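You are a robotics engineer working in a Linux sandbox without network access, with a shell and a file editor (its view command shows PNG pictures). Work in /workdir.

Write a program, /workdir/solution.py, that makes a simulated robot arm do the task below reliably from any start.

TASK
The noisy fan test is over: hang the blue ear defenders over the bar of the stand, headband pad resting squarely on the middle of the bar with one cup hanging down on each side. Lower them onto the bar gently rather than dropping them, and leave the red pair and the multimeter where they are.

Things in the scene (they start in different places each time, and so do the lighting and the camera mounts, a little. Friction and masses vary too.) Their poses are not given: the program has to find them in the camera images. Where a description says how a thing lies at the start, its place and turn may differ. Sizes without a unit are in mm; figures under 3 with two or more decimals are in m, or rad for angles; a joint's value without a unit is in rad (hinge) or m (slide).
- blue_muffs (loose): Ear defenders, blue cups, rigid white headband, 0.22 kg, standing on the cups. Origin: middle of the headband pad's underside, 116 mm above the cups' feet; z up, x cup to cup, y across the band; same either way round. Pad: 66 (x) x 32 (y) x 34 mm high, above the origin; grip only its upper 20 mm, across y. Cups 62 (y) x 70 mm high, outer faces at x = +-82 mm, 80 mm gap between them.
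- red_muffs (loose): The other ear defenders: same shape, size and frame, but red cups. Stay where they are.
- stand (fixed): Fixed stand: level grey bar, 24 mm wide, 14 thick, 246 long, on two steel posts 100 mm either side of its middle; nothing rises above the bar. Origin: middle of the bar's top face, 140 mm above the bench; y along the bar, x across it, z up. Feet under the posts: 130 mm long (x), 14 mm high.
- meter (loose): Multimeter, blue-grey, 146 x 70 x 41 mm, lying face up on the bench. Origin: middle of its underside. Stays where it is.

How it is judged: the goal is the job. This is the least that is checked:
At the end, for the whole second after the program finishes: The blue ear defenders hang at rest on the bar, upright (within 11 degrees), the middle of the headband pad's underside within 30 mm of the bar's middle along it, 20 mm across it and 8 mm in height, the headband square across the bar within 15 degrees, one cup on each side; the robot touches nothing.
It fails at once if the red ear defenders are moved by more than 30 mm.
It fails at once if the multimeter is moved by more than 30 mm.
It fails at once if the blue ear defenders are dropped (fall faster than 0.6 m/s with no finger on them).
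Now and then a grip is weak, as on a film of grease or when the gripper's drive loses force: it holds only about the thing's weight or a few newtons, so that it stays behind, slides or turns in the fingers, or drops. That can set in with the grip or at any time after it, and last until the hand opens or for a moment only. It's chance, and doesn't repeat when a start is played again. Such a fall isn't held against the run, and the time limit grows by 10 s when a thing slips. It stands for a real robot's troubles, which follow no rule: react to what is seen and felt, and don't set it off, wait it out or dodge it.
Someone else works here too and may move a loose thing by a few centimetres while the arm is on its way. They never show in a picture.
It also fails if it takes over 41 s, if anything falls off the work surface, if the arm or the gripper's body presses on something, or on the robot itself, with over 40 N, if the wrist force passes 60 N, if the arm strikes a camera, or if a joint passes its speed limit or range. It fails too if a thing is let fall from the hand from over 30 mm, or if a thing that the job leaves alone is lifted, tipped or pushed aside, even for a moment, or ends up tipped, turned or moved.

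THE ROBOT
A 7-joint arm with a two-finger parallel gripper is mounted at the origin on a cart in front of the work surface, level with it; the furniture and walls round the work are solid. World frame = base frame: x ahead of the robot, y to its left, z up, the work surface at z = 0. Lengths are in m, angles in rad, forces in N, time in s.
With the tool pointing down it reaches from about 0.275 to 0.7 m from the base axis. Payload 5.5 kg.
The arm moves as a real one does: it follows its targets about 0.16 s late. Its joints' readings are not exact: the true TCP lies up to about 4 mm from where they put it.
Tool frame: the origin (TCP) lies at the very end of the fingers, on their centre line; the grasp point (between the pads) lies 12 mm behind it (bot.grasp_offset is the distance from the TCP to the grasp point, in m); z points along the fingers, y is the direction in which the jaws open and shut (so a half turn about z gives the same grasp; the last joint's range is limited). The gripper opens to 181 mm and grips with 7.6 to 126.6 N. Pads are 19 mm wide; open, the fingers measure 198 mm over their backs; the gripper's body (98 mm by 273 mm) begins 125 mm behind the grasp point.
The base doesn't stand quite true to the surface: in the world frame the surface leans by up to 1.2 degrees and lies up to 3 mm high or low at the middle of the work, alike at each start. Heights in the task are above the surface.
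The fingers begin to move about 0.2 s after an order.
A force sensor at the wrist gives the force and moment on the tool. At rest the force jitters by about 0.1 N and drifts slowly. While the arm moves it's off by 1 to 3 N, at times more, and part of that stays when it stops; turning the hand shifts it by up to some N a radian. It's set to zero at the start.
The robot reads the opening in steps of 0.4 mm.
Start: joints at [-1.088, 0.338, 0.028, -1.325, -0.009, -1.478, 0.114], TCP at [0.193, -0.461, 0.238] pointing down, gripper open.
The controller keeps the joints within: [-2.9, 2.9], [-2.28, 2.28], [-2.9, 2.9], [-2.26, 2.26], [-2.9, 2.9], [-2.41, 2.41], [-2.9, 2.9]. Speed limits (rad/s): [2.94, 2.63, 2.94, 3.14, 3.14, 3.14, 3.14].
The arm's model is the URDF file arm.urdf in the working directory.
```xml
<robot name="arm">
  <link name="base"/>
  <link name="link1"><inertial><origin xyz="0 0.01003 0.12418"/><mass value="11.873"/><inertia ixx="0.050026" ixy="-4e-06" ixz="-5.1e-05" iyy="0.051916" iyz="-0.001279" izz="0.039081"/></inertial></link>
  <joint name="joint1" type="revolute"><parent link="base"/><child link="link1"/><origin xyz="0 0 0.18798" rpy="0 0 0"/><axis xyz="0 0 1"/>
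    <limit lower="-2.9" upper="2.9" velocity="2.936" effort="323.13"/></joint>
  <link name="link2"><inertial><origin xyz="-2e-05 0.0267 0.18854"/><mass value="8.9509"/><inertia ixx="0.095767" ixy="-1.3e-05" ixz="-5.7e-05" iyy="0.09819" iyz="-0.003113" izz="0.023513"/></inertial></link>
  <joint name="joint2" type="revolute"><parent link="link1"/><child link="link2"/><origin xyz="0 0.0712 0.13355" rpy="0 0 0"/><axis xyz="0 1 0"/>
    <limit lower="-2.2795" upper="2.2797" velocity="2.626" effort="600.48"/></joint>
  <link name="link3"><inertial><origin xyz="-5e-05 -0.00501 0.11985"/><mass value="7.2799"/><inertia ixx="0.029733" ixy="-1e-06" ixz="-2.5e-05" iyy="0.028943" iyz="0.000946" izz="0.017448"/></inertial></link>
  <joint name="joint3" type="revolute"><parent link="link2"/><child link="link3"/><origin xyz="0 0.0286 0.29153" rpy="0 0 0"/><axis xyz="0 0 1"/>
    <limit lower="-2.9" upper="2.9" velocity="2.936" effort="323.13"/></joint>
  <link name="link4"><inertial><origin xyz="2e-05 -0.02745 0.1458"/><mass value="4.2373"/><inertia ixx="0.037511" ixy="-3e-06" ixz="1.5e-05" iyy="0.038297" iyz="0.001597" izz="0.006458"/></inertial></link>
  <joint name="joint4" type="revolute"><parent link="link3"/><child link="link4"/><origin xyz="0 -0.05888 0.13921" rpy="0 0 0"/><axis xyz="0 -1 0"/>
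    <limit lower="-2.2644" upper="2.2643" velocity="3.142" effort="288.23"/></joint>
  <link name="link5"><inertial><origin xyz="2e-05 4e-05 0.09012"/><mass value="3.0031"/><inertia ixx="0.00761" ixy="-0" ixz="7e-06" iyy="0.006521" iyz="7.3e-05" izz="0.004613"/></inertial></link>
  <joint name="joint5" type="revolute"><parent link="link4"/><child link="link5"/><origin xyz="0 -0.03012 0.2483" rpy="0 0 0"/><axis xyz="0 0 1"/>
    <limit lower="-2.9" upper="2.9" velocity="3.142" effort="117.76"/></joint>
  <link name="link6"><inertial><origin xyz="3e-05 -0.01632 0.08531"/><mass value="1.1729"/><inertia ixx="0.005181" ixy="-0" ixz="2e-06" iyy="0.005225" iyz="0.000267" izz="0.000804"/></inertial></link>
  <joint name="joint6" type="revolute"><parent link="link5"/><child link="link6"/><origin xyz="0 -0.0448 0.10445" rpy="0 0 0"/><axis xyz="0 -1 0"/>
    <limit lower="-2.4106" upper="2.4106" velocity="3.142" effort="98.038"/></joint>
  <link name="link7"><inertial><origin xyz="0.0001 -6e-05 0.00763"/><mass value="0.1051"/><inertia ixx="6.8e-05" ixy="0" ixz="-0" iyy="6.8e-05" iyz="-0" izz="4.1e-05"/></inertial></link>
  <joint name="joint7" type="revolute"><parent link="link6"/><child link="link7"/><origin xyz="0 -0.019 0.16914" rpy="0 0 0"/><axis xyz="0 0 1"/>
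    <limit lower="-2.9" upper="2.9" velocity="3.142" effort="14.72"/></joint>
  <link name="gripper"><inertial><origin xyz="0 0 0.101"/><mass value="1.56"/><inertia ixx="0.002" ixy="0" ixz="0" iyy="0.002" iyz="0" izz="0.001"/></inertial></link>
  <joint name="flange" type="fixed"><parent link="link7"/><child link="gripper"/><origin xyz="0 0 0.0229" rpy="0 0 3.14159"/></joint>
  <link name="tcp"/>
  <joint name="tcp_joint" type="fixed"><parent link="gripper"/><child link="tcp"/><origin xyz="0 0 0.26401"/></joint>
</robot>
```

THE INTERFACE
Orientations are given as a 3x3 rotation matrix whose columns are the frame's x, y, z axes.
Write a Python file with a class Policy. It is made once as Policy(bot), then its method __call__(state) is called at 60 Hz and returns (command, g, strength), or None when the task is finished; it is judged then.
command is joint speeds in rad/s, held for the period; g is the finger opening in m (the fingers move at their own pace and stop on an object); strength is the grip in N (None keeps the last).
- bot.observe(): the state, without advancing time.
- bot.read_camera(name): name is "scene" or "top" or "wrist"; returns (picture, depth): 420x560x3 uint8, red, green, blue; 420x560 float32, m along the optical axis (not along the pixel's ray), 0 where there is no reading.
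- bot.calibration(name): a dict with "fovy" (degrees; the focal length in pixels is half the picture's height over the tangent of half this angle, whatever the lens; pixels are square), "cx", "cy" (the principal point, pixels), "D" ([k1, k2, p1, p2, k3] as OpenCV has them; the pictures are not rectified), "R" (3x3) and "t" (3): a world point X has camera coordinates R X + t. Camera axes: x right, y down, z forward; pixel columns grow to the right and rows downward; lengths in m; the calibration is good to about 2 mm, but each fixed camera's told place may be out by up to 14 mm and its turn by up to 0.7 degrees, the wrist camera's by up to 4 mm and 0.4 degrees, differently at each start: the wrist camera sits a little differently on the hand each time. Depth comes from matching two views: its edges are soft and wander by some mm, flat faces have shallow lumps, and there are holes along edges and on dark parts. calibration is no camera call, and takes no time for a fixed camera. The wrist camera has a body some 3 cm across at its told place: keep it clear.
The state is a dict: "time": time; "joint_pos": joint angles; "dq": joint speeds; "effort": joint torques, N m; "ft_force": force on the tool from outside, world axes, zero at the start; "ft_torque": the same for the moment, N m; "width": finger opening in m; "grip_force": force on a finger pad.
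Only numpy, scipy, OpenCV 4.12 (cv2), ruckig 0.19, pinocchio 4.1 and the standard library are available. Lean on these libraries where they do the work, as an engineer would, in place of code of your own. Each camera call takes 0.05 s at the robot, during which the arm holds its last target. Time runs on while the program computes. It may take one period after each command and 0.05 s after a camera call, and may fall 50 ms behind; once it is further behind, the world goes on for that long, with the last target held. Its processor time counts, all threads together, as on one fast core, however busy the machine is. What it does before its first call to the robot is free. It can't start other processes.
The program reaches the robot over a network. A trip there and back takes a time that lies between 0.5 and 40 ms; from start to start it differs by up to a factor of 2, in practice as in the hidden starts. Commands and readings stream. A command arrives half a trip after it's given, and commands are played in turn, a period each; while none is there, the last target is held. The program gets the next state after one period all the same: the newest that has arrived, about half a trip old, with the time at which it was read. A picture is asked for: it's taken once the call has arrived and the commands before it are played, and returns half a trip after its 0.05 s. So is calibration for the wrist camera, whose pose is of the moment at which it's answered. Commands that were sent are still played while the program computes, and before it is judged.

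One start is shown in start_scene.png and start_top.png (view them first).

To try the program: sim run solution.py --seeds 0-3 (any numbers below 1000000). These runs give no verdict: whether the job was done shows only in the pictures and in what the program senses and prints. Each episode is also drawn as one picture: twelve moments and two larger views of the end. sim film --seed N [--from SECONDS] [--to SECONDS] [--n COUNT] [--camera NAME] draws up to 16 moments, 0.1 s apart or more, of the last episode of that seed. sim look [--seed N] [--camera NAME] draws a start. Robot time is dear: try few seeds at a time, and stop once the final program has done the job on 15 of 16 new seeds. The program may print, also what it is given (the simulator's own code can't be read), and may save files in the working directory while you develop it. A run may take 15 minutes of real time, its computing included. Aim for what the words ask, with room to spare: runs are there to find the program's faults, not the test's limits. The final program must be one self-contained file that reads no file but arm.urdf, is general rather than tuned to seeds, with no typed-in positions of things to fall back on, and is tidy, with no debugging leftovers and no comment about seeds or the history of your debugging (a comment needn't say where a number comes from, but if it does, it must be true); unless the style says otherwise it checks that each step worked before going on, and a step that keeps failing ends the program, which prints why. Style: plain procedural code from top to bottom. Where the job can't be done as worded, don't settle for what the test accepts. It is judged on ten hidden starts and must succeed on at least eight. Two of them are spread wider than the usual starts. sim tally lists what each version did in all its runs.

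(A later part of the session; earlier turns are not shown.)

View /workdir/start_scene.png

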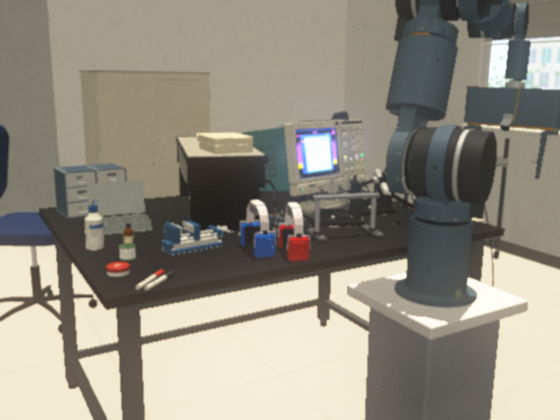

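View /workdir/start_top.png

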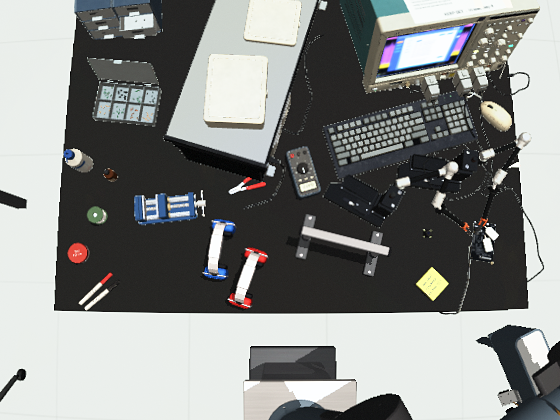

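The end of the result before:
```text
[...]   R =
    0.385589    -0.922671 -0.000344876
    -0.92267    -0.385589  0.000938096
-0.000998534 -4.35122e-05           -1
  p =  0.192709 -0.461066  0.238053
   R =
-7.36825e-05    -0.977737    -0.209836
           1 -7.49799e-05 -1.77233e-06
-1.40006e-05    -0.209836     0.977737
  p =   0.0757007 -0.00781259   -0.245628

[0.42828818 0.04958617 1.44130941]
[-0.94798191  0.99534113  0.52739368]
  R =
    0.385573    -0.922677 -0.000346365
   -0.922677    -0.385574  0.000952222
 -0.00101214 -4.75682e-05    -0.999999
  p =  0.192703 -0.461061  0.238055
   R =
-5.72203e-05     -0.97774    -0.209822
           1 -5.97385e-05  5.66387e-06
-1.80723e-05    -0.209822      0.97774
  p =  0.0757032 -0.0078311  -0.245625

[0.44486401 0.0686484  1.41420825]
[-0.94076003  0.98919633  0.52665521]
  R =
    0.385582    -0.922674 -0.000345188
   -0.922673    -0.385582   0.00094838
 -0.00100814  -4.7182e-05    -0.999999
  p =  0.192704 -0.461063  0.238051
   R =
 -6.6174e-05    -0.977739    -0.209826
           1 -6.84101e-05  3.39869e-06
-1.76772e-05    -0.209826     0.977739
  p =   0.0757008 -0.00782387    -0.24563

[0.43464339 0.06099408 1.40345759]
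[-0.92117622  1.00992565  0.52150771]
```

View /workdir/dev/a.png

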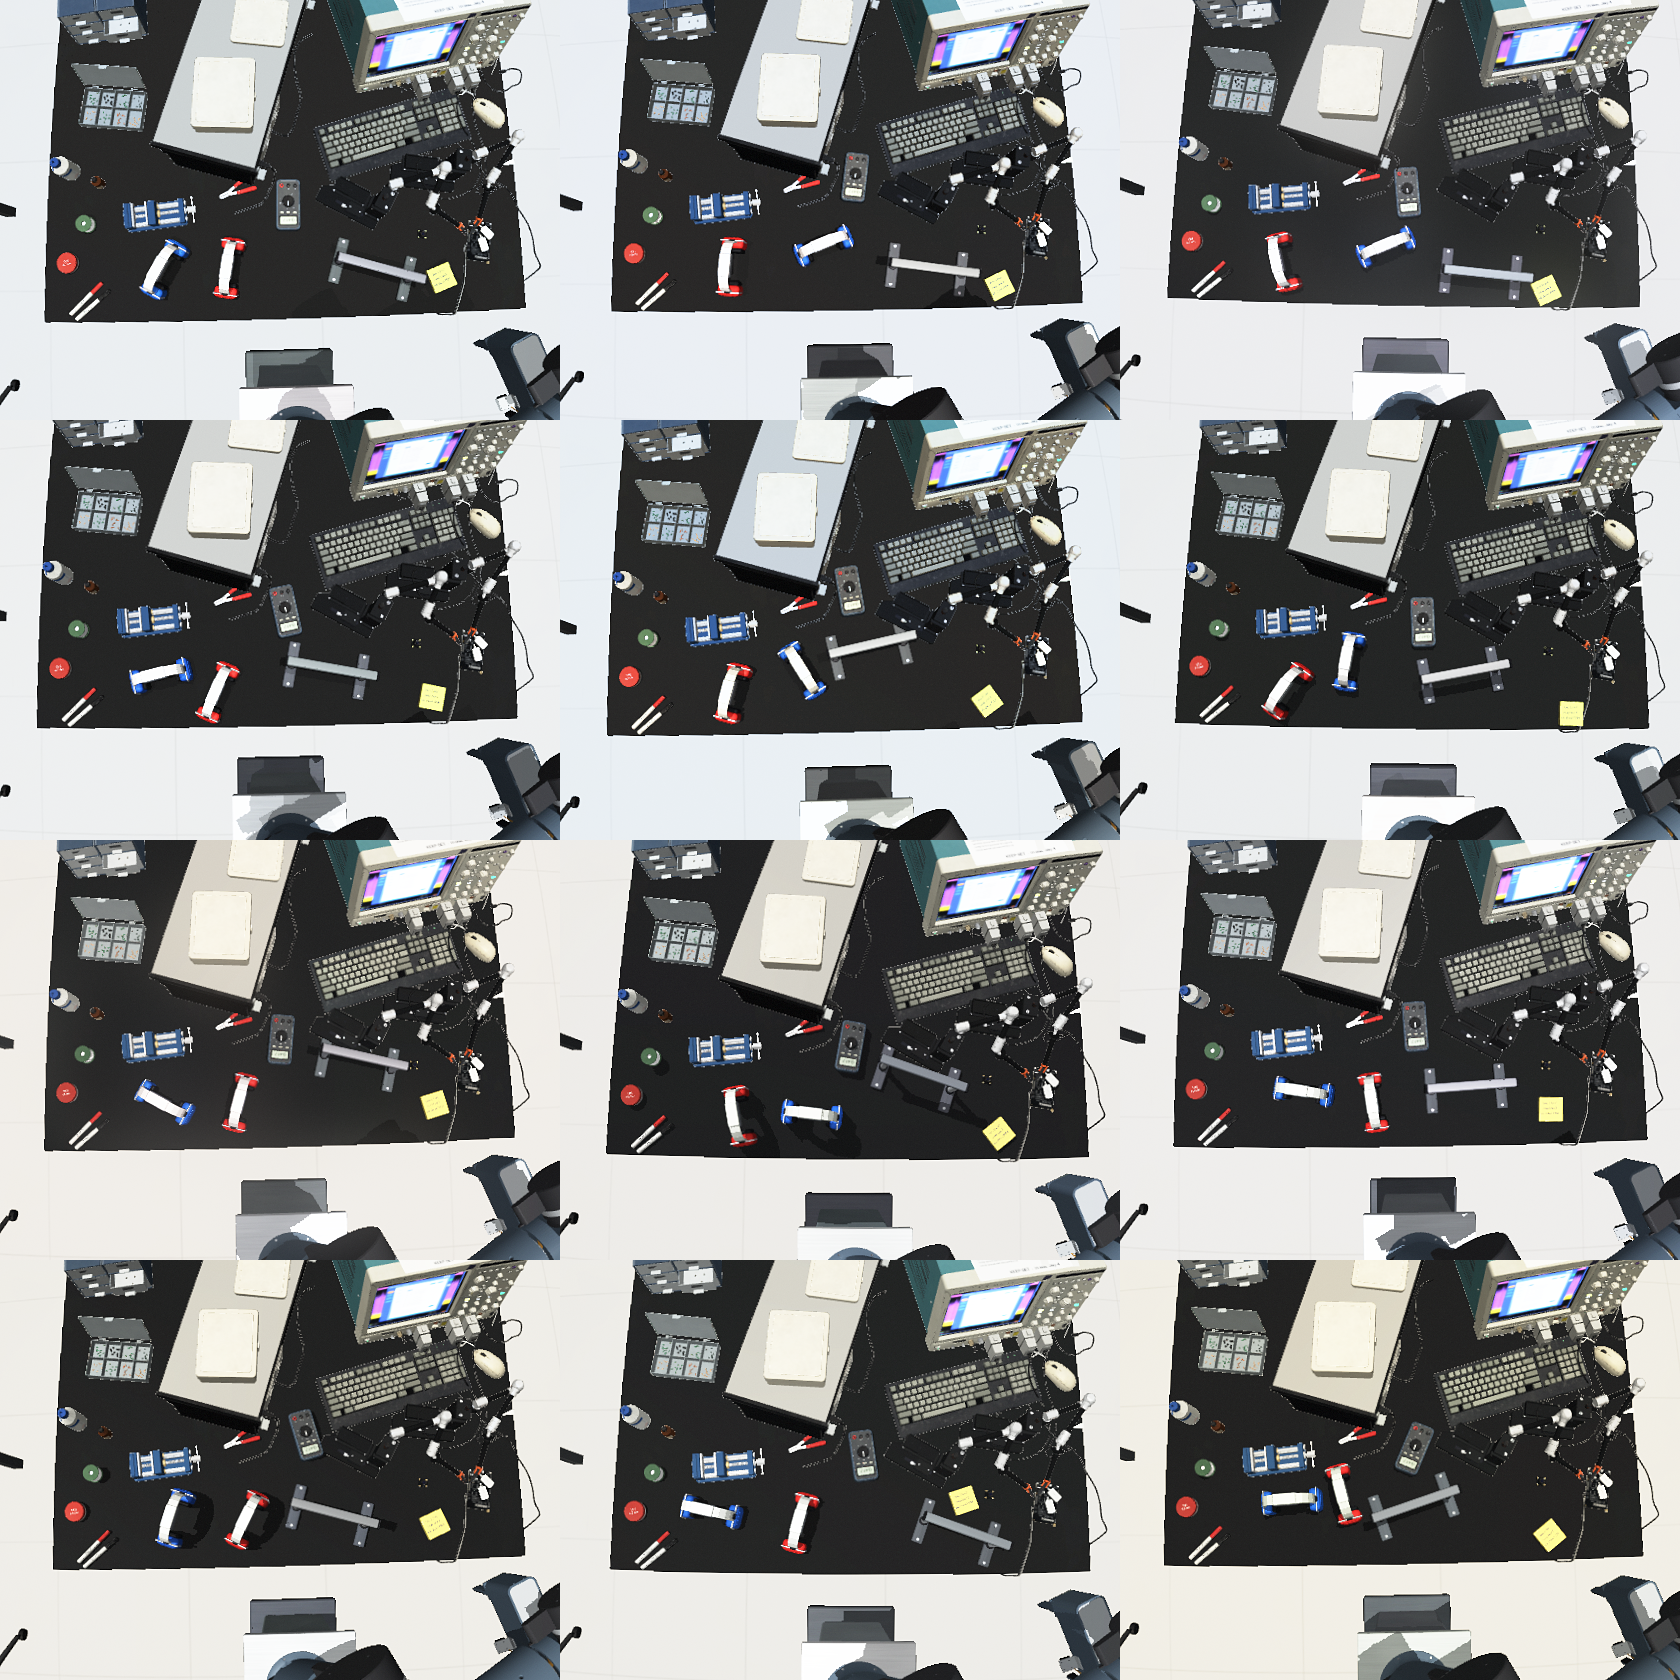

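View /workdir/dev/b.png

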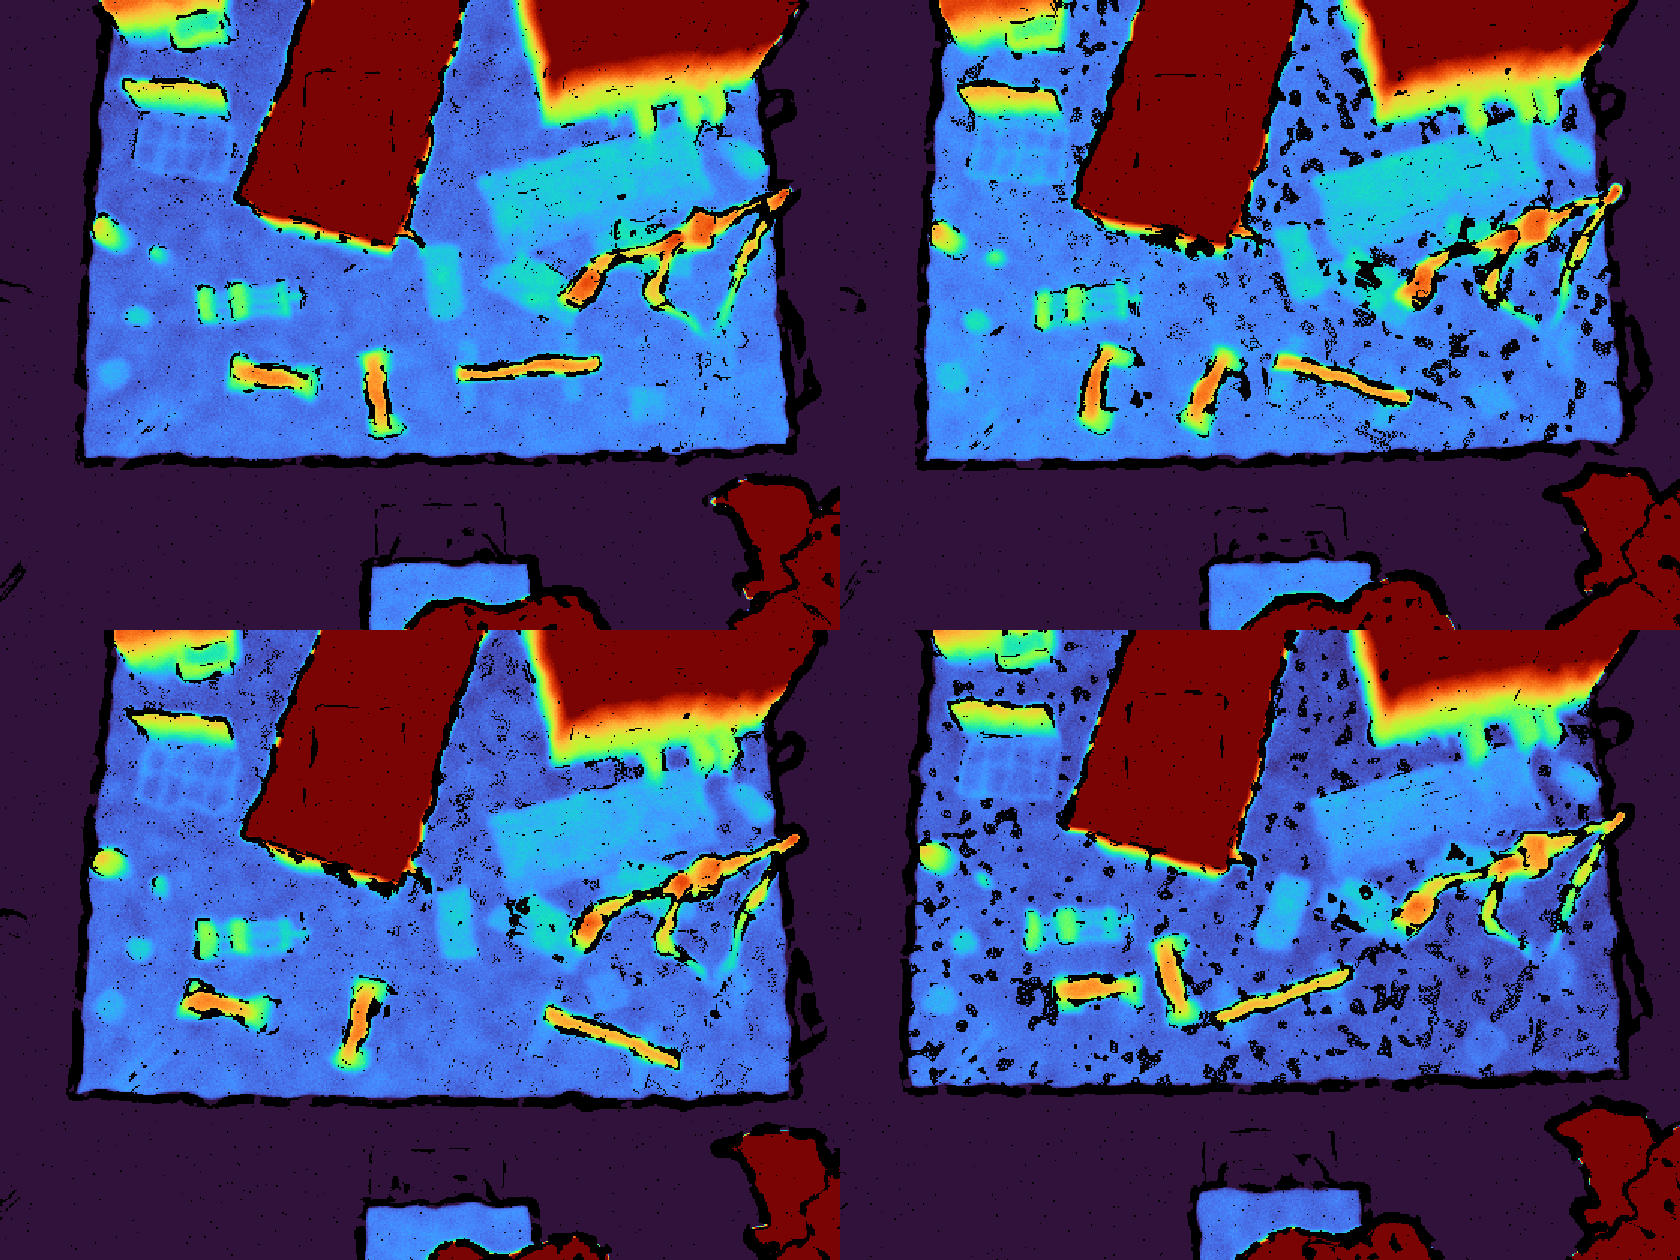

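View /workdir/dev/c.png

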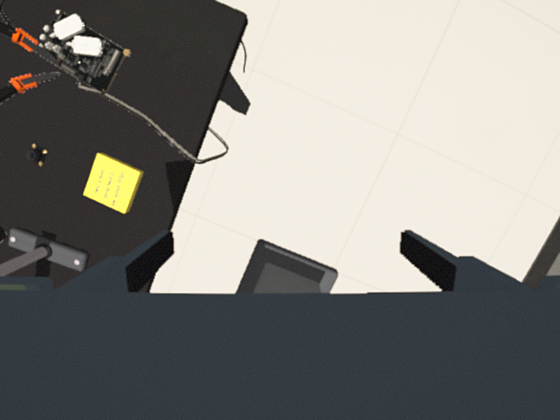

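```bash
cd /workdir; cat > dev/base.py <<'E'
import cv2, pickle, time
import numpy as np
import pinocchio as pin
from ruckig import InputParameter, Ruckig, Trajectory, Synchronization
from scipy.spatial.transform import Rotation
from types import SimpleNamespace
cv2.setNumThreads(1)
DT=1/60
MODEL=pin.buildModelFromUrdf('arm.urdf');DATA=MODEL.createData();TCP=MODEL.getFrameId('tcp')
def fk(q):
    pin.framesForwardKinematics(MODEL,DATA,q);return DATA.oMf[TCP].copy()
def frame(p): return pin.SE3(Rotation.from_euler('ZYX',[p[3],p[4],np.pi]).as_matrix(),np.array(p[:3]))
def ik(T,q,n=3):
    for _ in range(n):
        e=pin.log6(fk(q).actInv(T)).vector
        J=pin.computeFrameJacobian(MODEL,DATA,q,TCP)
        Ji=J.T@np.linalg.inv(J@J.T+1e-6*np.eye(6))
        r=np.zeros(7);r[2]=-0.01*q[2]
        q=q+Ji@e+r-Ji@(J@r)
    return q
def move(r,goal,v=.5,a=1.5):
    i=InputParameter(5);i.current_position=list(r.pose);i.target_position=list(goal)
    i.max_velocity=[v]*3+[1.6,1];i.max_acceleration=[a]*3+[5,3];i.max_jerk=[10]*3+[30,20];i.synchronization=Synchronization.Phase
    t=Trajectory(5);Ruckig(5).calculate(i,t)
    for s in np.arange(DT,t.duration+DT,DT):
        r.pose=np.array(t.at_time(min(s,t.duration))[0]);q=ik(frame(r.pose),r.q);dq=(q-r.q)/DT;r.q=q
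        yield dq
def wait(t):
    for _ in range(int(t/DT)): yield np.zeros(7)
def cloud(rgb,dep,c):
    f=210/np.tan(np.radians(c['fovy'])/2);K=np.array([[f,0,c['cx']],[0,f,c['cy']],[0,0,1]])
    uv=np.stack(np.meshgrid(np.arange(560.),np.arange(420.)),-1)
    n=cv2.undistortPoints(uv.reshape(-1,1,2),K,c['D']).reshape(420,560,2)
    P=np.dstack([n,np.ones((420,560))])*dep[...,None]
    return (P-c['t'])@c['R']
CELL=.005;O=np.array([.15,-.65]);SH=(130,260)
def raster(P):
    g=np.zeros(SH,'f4');ij=np.round((P[:,:2]-O)/CELL).astype(int);ok=((ij>=0)&(ij<SH)).all(1);g[tuple(ij[ok].T)]=1;return g
def match(terms):
    a=np.arange(-32,33)*CELL;X,Y=np.meshgrid(a,a,indexing='ij');best=(-9,)
    for yaw in np.radians(np.arange(-90,90,5)):
        x=abs(X*np.cos(yaw)+Y*np.sin(yaw));y=abs(-X*np.sin(yaw)+Y*np.cos(yaw));s=0
        for g,w,(x0,x1,y0,y1) in terms:
            k=((x>=x0)&(x<=x1)&(y>=y0)&(y<=y1)).astype('f4');s=s+w*cv2.filter2D(g,-1,k/k.sum())
        ij=np.unravel_index(s.argmax(),SH)
        if s[ij]>best[0]:best=(s[ij],O+CELL*np.array(ij),yaw)
    return best
def coarse(rgb,dep,c):
    P=cloud(rgb,dep,c);hsv=cv2.cvtColor(rgb,cv2.COLOR_RGB2HSV);ok=(dep>0)&(P[...,0]>.2)&(P[...,0]<.8);P=P[ok];hsv=hsv[ok]
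    A=np.c_[P[:,:2],np.ones(len(P))];pl=np.zeros(3)
    for t in(.04,.02,.01,.005):
        m=abs(P[:,2]-A@pl)<t;pl=np.linalg.lstsq(A[m],P[m,2],rcond=None)[0]
    h=P[:,2]-A@pl
    blue=(abs(hsv[:,0]-110.)<12)&(hsv[:,1]>130)&(hsv[:,2]>60)
    top=raster(P[abs(h-.14)<.02]);hi=raster(P[h>.09]);b=raster(P[blue&(h>.02)&(h<.12)])
    return pl,match([(top,1,(0,.01,0,.12)),(hi,-1,(.025,.045,0,.12)),(hi,-.2,(0,.012,.13,.15))]),match([(top,.5,(0,.04,0,.014)),(b,1,(.045,.085,0,.032)),(hi,-.5,(0,.04,.03,.05))])
E
cat dev/base.py > dev/cap2.py; cat >> dev/cap2.py <<'E'
def job(r):
    bot=r.bot;d={};log=r.log
    def snap(k,n='wrist'): d[k]=(*bot.read_camera(n),bot.calibration(n),r.state)
    r.q=r.state['joint_pos'].copy();T=fk(r.q);r.pose=np.r_[T.translation,np.arctan2(T.rotation[1,0],T.rotation[0,0]),0]
    snap('top','top');snap('w0');pl,bar,mf=coarse(*d['top'][:3]);print(pl,bar,mf)
    r.g=.08
    yield from move(r,[*bar[1],.25,bar[2],0]);yield from wait(.4);snap('bar')
    yield from move(r,[*mf[1],.25,mf[2],0]);yield from wait(.4);snap('muff')
    yield from move(r,[*mf[1],.18,mf[2],0]);yield from wait(.4);snap('low')
    y=mf[2]-np.sign(mf[2])*np.pi/2
    yield from move(r,[*mf[1],.25,mf[2],0])
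    yield from move(r,[*mf[1],.25,y,0]);yield from wait(.4);snap('muff90')
    r.g=0.
    yield from move(r,[*(mf[1]-.15*np.array([np.cos(y),np.sin(y)])),.22,y,-.3]);yield from wait(1.);snap('side')
    d['log']=log
    pickle.dump(d,open('/workdir/dev/c2_%d.pkl'%(mf[1][1]*1000),'wb'))
class Policy:
    def __init__(s,bot): s.r=SimpleNamespace(bot=bot,g=.18,f=40,log=[],q=None);s.j=job(s.r)
    def __call__(s,st):
        s.r.state=st;c=next(s.j,None);s.r.log.append((st,s.r.q))
        return None if c is None else (c,s.r.g,s.r.f)
E
python3 -c "
import sys,glob;sys.path.insert(0,'dev')
from base import *
for f in sorted(glob.glob('dev/cap_*.pkl')):
    d=pickle.load(open(f,'rb'));t=time.time();print(d['top'][2]['t'],coarse(*d['top']),time.time()-t)
P=cloud(*d['top'])
for v,u in[(150,200),(160,250),(135,165),(90,220),(182,402),(300,280),(200,160)]:print(v,u,P[v,u])
"
```

```text
[0.05666617 0.60216186 1.3747773 ] (array([-0.0080266 , -0.00830912,  0.01330217]), (np.float32(0.69109946), array([ 0.505, -0.155]), np.float64(0.08726646259971647)), (np.float32(0.8986037), array([0.495, 0.305]), np.float64(1.3962634015954636))) 0.6182088851928711
[0.07741947 0.61044726 1.37281562] (array([-0.00354895,  0.00481972,  0.01379985]), (np.float32(0.7539267), array([ 0.495, -0.095]), np.float64(-0.3490658503988659)), (np.float32(0.848955), array([0.495, 0.34 ]), np.float64(-0.2617993877991494))) 0.6147823333740234
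[0.07012334 0.62514501 1.34420161] (array([-0.00627734,  0.00087252,  0.00875689]), (np.float32(0.80104715), array([ 0.46, -0.28]), np.float64(-0.3490658503988659)), (np.float32(0.8830043), array([0.525, 0.415]), np.float64(1.3962634015954636))) 0.6273462772369385
[0.07230198 0.58050483 1.34911636] (array([-0.00630453,  0.00970978,  0.00230728]), (np.float32(0.75132275), array([0.495, 0.01 ]), np.float64(0.2617993877991494)), (np.float32(0.9657527), array([0.51, 0.35]), np.float64(-1.4835298641951802))) 0.612623929977417
150 200 [0.75811897 0.26487712 0.07247476]
160 250 [0.70829817 0.12311491 0.15708342]
135 165 [0.43464339 0.06099408 1.40345759]
90 220 [0.84196056 0.18309497 0.30834016]
182 402 [ 0.67223917 -0.30970962 -0.00877808]
300 280 [ 3.41758063e-01  5.23182077e-02 -2.96934960e-04]
200 160 [0.6268011  0.38401653 0.03396141]
```

```bash
cd /workdir; time sim run dev/cap2.py --seeds 2-3; ls dev; cat > dev/v.py <<'E'
import sys,glob;sys.path.insert(0,'dev')
from base import *
for i,f in enumerate(sorted(glob.glob('dev/c2_*.pkl'))):
    d=pickle.load(open(f,'rb'));o=[]
    for k in('bar','muff','low','muff90','side'):
        P=cloud(*d[k][:3]);h=cv2.applyColorMap(np.clip((P[...,2]+.03)/.25*255,0,255).astype('u1'),cv2.COLORMAP_TURBO);h[d[k][1]==0]=0
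        o.append(np.hstack([d[k][0][...,::-1],h])[:310])
    cv2.imwrite(f'dev/v{i}.png',np.vstack(o))
E
python3 dev/v.py
```

View /workdir/dev/v0.png

```text
seed 2: ran (10.76 s, 0.38 s of it while the program computed)
  peaks (forces smoothed over 0.04 s; joint_speed as a share of its limit): {'wrist_N': 3.54, 'joint_speed': 0.5}; upsets: ['blue_muffs was moved 19 mm at 3.1 s']
  printed:
    [-0.00354895  0.00481972  0.01379985] (np.float32(0.7539267), array([ 0.495, -0.095]), np.float64(-0.3490658503988659)) (np.float32(0.848955), array([0.495, 0.34 ]), np.float64(-0.2617993877991494))
seed 3: ran (10.87 s, 0.37 s of it while the program computed)
  peaks (forces smoothed over 0.04 s; joint_speed as a share of its limit): {'wrist_N': 3.25, 'joint_speed': 0.55}; upsets: ['blue_muffs was moved 25 mm at 3.0 s']
  printed:
    [-0.0080266  -0.00830912  0.01330217] (np.float32(0.69109946), array([ 0.505, -0.155]), np.float64(0.08726646259971647)) (np.float32(0.8986037), array([0.495, 0.305]), np.float64(1.3962634015954636))
seed 2 drawn, picture: /workdir/pics/film_6_2.png
seed 3 drawn, picture: /workdir/pics/film_6_3.png
2 run
a.png
b.png
base.py
c.png
c2_305.pkl
c2_339.pkl
cap.py
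cap2.py
cap_1799188334901.pkl
cap_1799188334905.pkl
cap_1799188334908.pkl
cap_1799188335045.pkl
m.py

real	0m19.492s
user	0m0.037s
sys	0m0.017s
```

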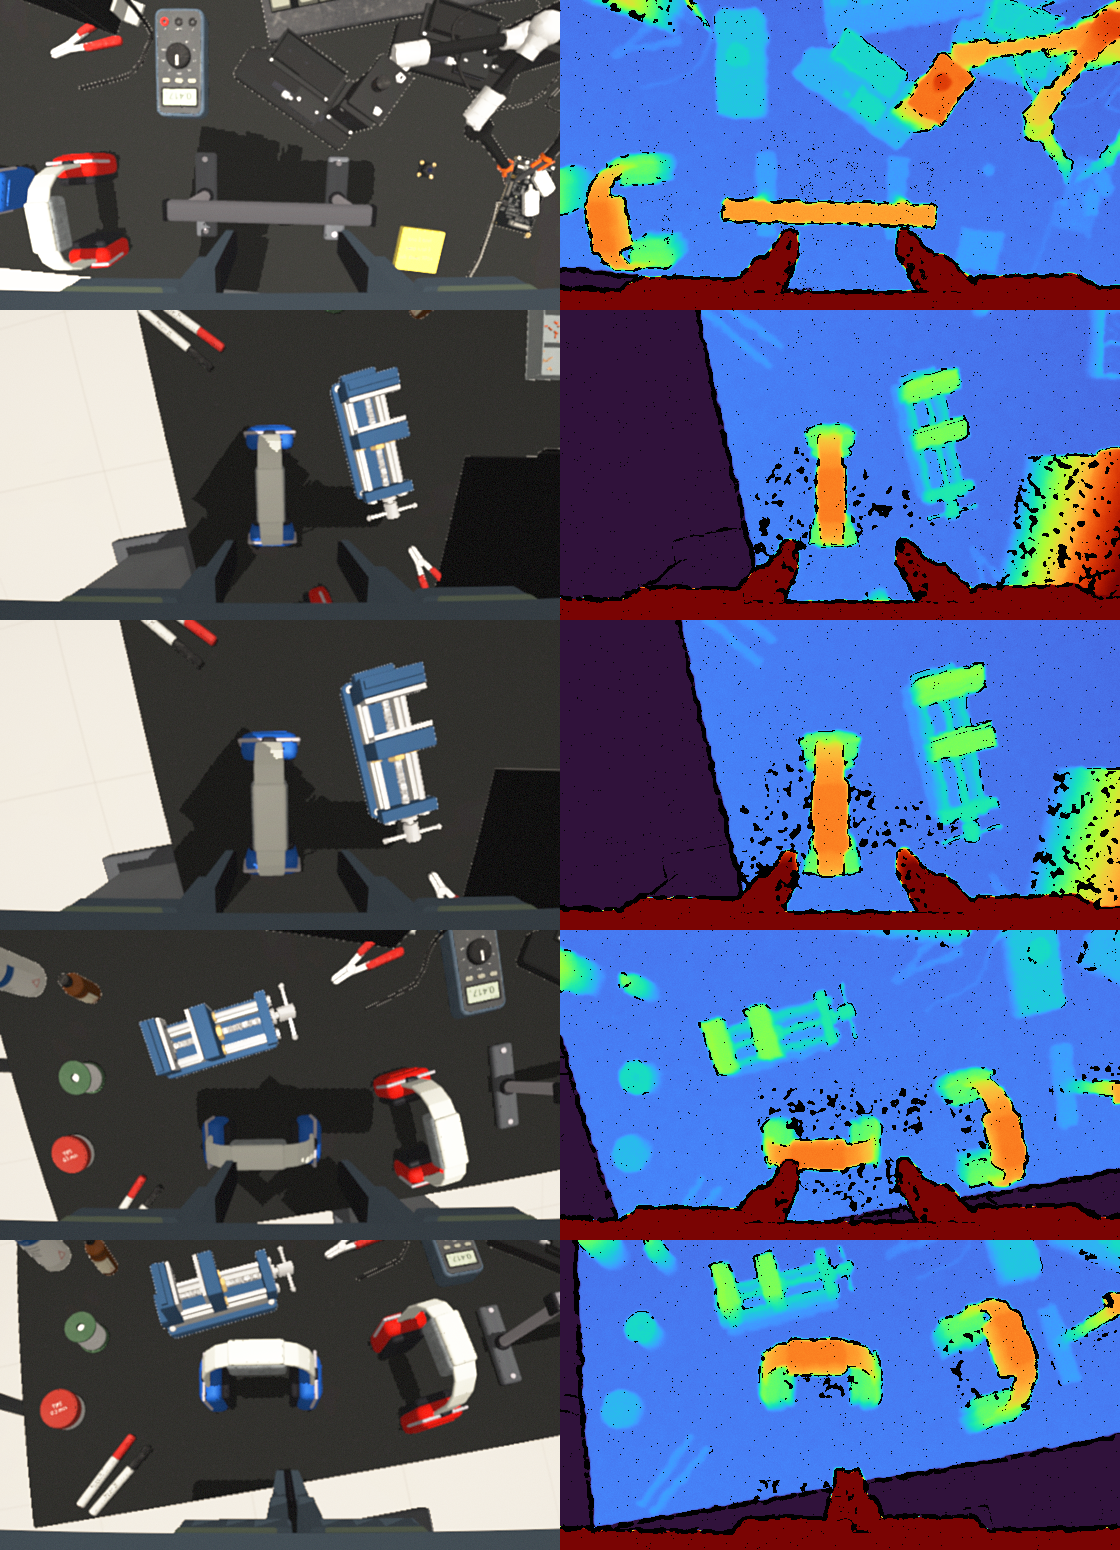

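```bash
cd /workdir; python3 -c "import matplotlib" ; cat > dev/s.py <<'E'
import sys,glob;sys.path.insert(0,'dev')
from base import *
np.set_printoptions(precision=4,suppress=True,linewidth=160)
rows=[]
for i,f in enumerate(sorted(glob.glob('dev/c2_*.pkl'))):
    d=pickle.load(open(f,'rb'));pl,bar,mf=coarse(*d['top'][:3]);L=[];C=[]
    for k in('bar','muff','low','muff90','side'):
        ok=d[k][1]>0;P=cloud(*d[k][:3])[ok];col=d[k][0][ok]
        A=np.c_[P[:,:2],np.ones(len(P))];pl=np.zeros(3)
        for t in(.04,.02,.01,.005,.003):
            m=abs(P[:,2]-A@pl)<t;pl=np.linalg.lstsq(A[m],P[m,2],rcond=None)[0]
        h=P[:,2]-A@pl;c0=bar[1] if k=='bar' else mf[1]
        m=(abs(h-.14)<.015)&(np.linalg.norm(P[:,:2]-c0,axis=1)<(.15 if k=='bar' else .095))
        Q=P[m];c=Q.mean(0);u=np.linalg.svd(Q[:,:2]-c[:2],full_matrices=False)[2];e=np.percentile((Q-c)[:,:2]@u.T,[.5,99.5],axis=0);c[:2]+=e.mean(0)@u
        n=np.linalg.norm(Q[:,:2]-c[:2],axis=1)<.012
        print(k,pl,c[:2],np.degrees(np.arctan(u[0,1]/u[0,0])),e[1]-e[0],np.median(Q[n,2]),np.median(h[m][n]),d[k][3]['ft_force'],d[k][3]['ft_torque'],d[k][3]['width'])
        if k=='muff': cc=c.copy();uu=u;cc[2]=np.median(Q[n,2])-.034
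        if k!='bar':
            l=P-cc;l[:,:2]=l[:,:2]@uu.T;m=(abs(l)<[.1,.05,.125]).all(1)&(l[:,2]<.045);L.append(l[m]);C.append(col[m])
        T=fk(d[k][3]['joint_pos']);l=(P-T.translation)@T.rotation
        m=(abs(l[:,0])<.03)&(l[:,2]>-.02)&(l[:,2]<.012)&(abs(l[:,1])<.07)
        for s in(1,-1): 
            if (m&(l[:,1]*s>0)).any():print('   fing',np.percentile(l[m&(l[:,1]*s>0)],[2,98],axis=0).T.ravel())
    L=np.vstack(L);C=np.vstack(C);o=[]
    for a,b,m in((0,2,abs(L[:,1])<.04),(1,2,abs(L[:,0])<.09),(0,1,L[:,2]>-.1)):
        im=np.full((600,660,3),(150,200,150),'u1')
        for g in range(-12,13):
            cv2.line(im,(330+g*30,0),(330+g*30,600),(130,170,130) if g else (0,0,0));cv2.line(im,(0,180+g*30),(660,180+g*30),(130,170,130) if g else (0,0,0))
        for p,c in zip(L[m],C[m]):cv2.circle(im,(int(330+p[a]*3000),int(180-p[b]*3000)),1,tuple(int(x) for x in c[::-1]),-1)
        o.append(im)
    rows.append(np.hstack(o))
    if i==0:
        z=np.hstack([cv2.resize(d['side'][0][60:200,180:334,::-1],(660,600),interpolation=2),cv2.resize(d['side'][0][55:195,350:504,::-1],(660,600),interpolation=2),cv2.resize(d['bar'][0][140:280,0:154,::-1],(660,600),interpolation=2)])
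        for st,q in d['log'][:260:6]:print('%.2f'%st['time'],fk(q).translation-fk(st['joint_pos']).translation,st['ft_force'],st['width'])
cv2.imwrite('dev/a.png',np.vstack(rows+[z]))
E
python3 dev/s.py
```

View /workdir/dev/a.png

```text
bar [-0.0146  0.0033  0.0156] [ 0.5483 -0.135 ] -79.93453938419228 [0.2439 0.14  ] nan nan [-2.0914  0.1608 -0.4912] [0.0215 0.0322 0.0035] 0.079856
   fing [-0.0214  0.0094  0.0394  0.0587 -0.0196  0.0087]
   fing [-0.0197  0.0106 -0.0587 -0.0394 -0.0195  0.0103]
muff [-0.0133 -0.0035  0.0165] [0.4869 0.3387] 81.0140611121767 [0.1126 0.0301] 0.15811661567375423 0.1492188262126021 [-2.7615 -1.6943 -0.3448] [-0.0157  0.0415  0.0161] 0.079856
   fing [-0.0192  0.009   0.0385  0.0578 -0.0195  0.0098]
   fing [-0.0185  0.01   -0.0565 -0.0397 -0.0196  0.0095]
low [-0.0134 -0.0039  0.0164] [0.4948 0.3371] 81.5700726988972 [0.1141 0.0483] 0.15766590134485264 0.1491614520899702 [-2.6802 -1.8965 -0.2027] [-0.0278  0.0454  0.0165] 0.079856
   fing [-0.0214  0.0098  0.0384  0.0573 -0.0195  0.0096]
   fing [-0.0166  0.0098 -0.0519 -0.0397 -0.0197  0.0088]
muff90 [-0.0103  0.0023  0.0141] [0.4883 0.3372] 78.68198086003524 [0.1125 0.0313] 0.15926943852990122 0.14939238667638255 [-1.6508 -0.0255 -0.337 ] [-0.0083  0.014  -0.0052] 0.079856
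   fing [-0.0212  0.0099  0.0402  0.059  -0.0193  0.0109]
   fing [-0.0247  0.0109 -0.0539 -0.0394 -0.0192  0.0053]
side [-0.0109  0.0018  0.0129] [0.4865 0.3385] 81.1128067256753 [0.1111 0.0342] 0.15765286606331072 0.1494127847536541 [-1.7153  0.3174 -0.391 ] [ 0.1008  0.5156 -0.0023] 0.000368
   fing [-0.0242  0.0098  0.0004  0.0549 -0.0197  0.0101]
   fing [-0.0134  0.0103 -0.0126 -0.0004 -0.0197  0.0061]
0.00 [0. 0. 0.] [0. 0. 0.] 0.180688
0.57 [0.002  0.0019 0.0001] [ 0.0013 -0.1976  0.0979] 0.180688
0.68 [0.0119 0.012  0.0002] [-0.9134 -0.2155 -0.5161] 0.180688
0.78 [0.0299 0.03   0.0005] [-1.5916 -2.1936 -0.7759] 0.16744
0.88 [0.0505 0.0481 0.002 ] [-1.0963 -0.6763 -0.768 ] 0.146464
0.97 [0.0632 0.061  0.0023] [-1.6413 -0.9054 -1.3264] 0.124752
1.07 [0.0664 0.0658 0.0014] [-1.0866 -0.1423 -1.6835] 0.10304
1.18 [0.0661 0.067  0.0002] [-0.5036  0.2985  0.1329] 0.084272
1.27 [ 0.0645  0.0681 -0.0002] [-1.0464  0.0324  0.4775] 0.080592
1.38 [0.0651 0.064  0.0007] [-2.5856  0.3893  0.591 ] 0.080224
1.48 [ 0.0544  0.0535 -0.0012] [0.5606 0.9685 0.0471] 0.079856
1.57 [ 0.0359  0.035  -0.0018] [-0.6534  0.9699  0.6607] 0.079856
1.68 [ 0.0171  0.0149 -0.001 ] [0.737  1.7533 0.313 ] 0.079856
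1.77 [ 0.0043  0.0003 -0.0001] [ 0.0622  2.1998 -0.1293] 0.079856
1.88 [ 0.0006 -0.0027 -0.0005] [-1.1606  0.8898 -0.7495] 0.079856
1.98 [ 0.001   0.0004 -0.0013] [-1.9434 -0.6839 -0.0744] 0.079856
2.08 [ 0.0007  0.0012 -0.0015] [-1.9677  0.3098 -0.3685] 0.079856
2.23 [ 0.0003  0.0013 -0.0011] [-2.0725  0.1029 -0.3453] 0.079856
2.33 [-0.0001  0.005  -0.0008] [-1.9687  0.2996 -0.576 ] 0.079856
2.43 [-0.0005  0.0198 -0.0007] [-1.5515 -1.0815  0.2244] 0.079856
2.53 [-0.0011  0.0433 -0.0006] [-2.5285 -2.4248  0.4585] 0.079856
2.63 [-0.0027  0.0671  0.0004] [-0.3248 -2.4616 -1.7055] 0.079856
2.73 [-0.0027  0.0827  0.0011] [-1.1617 -1.1938 -0.0212] 0.079856
2.83 [-0.0028  0.0892 -0.0002] [-2.0599 -1.277   0.5976] 0.079856
2.93 [-0.0037  0.0881 -0.0013] [-2.91   -0.8866 -0.6858] 0.079856
3.03 [-0.0036  0.0857 -0.0014] [-2.6843 -0.9884  0.0387] 0.079856
3.13 [-0.0023  0.0862 -0.0011] [-3.8209 -0.3743 -0.5891] 0.079856
3.23 [-0.0025  0.0842 -0.0021] [-2.6167 -2.0676 -0.1265] 0.079856
3.33 [-0.0025  0.0716 -0.0022] [-1.828  -2.2755 -0.3021] 0.079856
3.43 [-0.0014  0.049  -0.0013] [-4.4209  0.6864  0.6502] 0.079856
3.53 [0.0002 0.0237 0.0001] [-2.7406 -0.0275 -0.338 ] 0.079856
3.63 [0.0024 0.0033 0.0015] [-2.9852  0.8082 -0.901 ] 0.079856
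3.73 [ 0.0009 -0.0002  0.0013] [-2.8918 -0.6191 -0.1408] 0.079856
3.83 [-0.0008  0.0021  0.    ] [-2.6949 -1.8924 -0.1862] 0.079856
3.93 [-0.0008  0.0018 -0.0005] [-2.7592 -1.461  -0.1322] 0.079856
4.03 [-0.0008  0.0014 -0.0007] [-2.7615 -1.6943 -0.3448] 0.079856
4.18 [-0.0006  0.0005 -0.0036] [-2.5135 -1.5556 -0.7452] 0.079856
4.28 [ 0.0009 -0.0004 -0.0166] [-3.0546 -1.1709  1.1887] 0.079856
4.38 [-0.0027 -0.0018 -0.0339] [-2.5118 -1.7823  2.1357] 0.079856
4.48 [-0.0042 -0.0021 -0.0391] [-2.5943 -1.1298  1.1352] 0.079856
4.58 [-0.003  -0.0013 -0.0282] [-2.5985 -1.4449 -0.3059] 0.079856
4.68 [-0.0019 -0.0004 -0.0128] [-2.7373 -1.9915 -1.7046] 0.079856
4.78 [-0.0016 -0.0003 -0.005 ] [-2.8797 -2.0363 -1.1876] 0.079856
4.88 [-0.0016 -0.0005 -0.0027] [-2.874  -1.5397 -0.2782] 0.079856
bar [-0.0135 -0.0023  0.0107] [ 0.475  -0.0996] 73.14987899901189 [0.2418 0.0246] 0.14405916777014735 0.13960752346327315 [ 0.2357  1.2962 -0.3049] [-0.0069 -0.     -0.0063] 0.079856
   fing [-0.0267  0.0063  0.0398  0.0613 -0.0191  0.0063]
   fing [-0.0223  0.0075 -0.0501 -0.039  -0.0195  0.0107]
muff [-0.0107 -0.0043  0.0121] [0.4981 0.3228] -18.213658574100098 [0.1119 0.0298] 0.15514534137725572 0.14969077202058245 [0.0448 1.8148 0.409 ] [-0.0108 -0.0019 -0.0155] 0.079856
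   fing [-0.0267  0.0058  0.0401  0.055  -0.0196  0.01  ]
   fing [-0.0273  0.0073 -0.0634 -0.0393 -0.0196  0.0087]
low [-0.0107 -0.0047  0.0122] [0.5023 0.3334] -19.263692869897053 [0.1118 0.054 ] 0.15464953080006447 0.1494413775515 [ 0.1439  1.7198 -0.2188] [-0.0236  0.0004 -0.0071] 0.079856
   fing [-0.0242  0.0066  0.04    0.0605 -0.0198  0.0068]
   fing [-0.0272  0.0068 -0.0547 -0.0387 -0.0197  0.0108]
muff90 [-0.0066 -0.0031  0.0099] [0.4994 0.3204] -17.712920475623577 [0.1129 0.0356] 0.15537007506005698 0.14976768387004225 [-2.7452  2.6961  0.0852] [-0.0219 -0.0347  0.022 ] 0.079856
   fing [-0.0159  0.0069  0.0403  0.066  -0.0198  0.0089]
   fing [-0.0128  0.0068 -0.0547 -0.0387 -0.0194  0.0098]
side [-0.0082 -0.0003  0.008 ] [0.5005 0.3225] -19.097488800244417 [0.1126 0.0337] 0.15359769688031985 0.1497797963208025 [-2.7457  2.2975  0.4235] [-0.4884  0.1003  0.0174] 0.000368
   fing [-0.0069  0.0069  0.0004  0.0149 -0.0194  0.0076]
   fing [ 0.0012  0.0061 -0.0079 -0.0003 -0.019   0.0042]
Traceback (most recent call last):
  File "<string>", line 1, in <module>
    import matplotlib
ModuleNotFoundError: No module named 'matplotlib'
numpy/_core/fromnumeric.py:3860: RuntimeWarning: Mean of empty slice.
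  return _methods._mean(a, axis=axis, dtype=dtype,
numpy/_core/_methods.py:144: RuntimeWarning: invalid value encountered in scalar divide
  ret = ret.dtype.type(ret / rcount)
```

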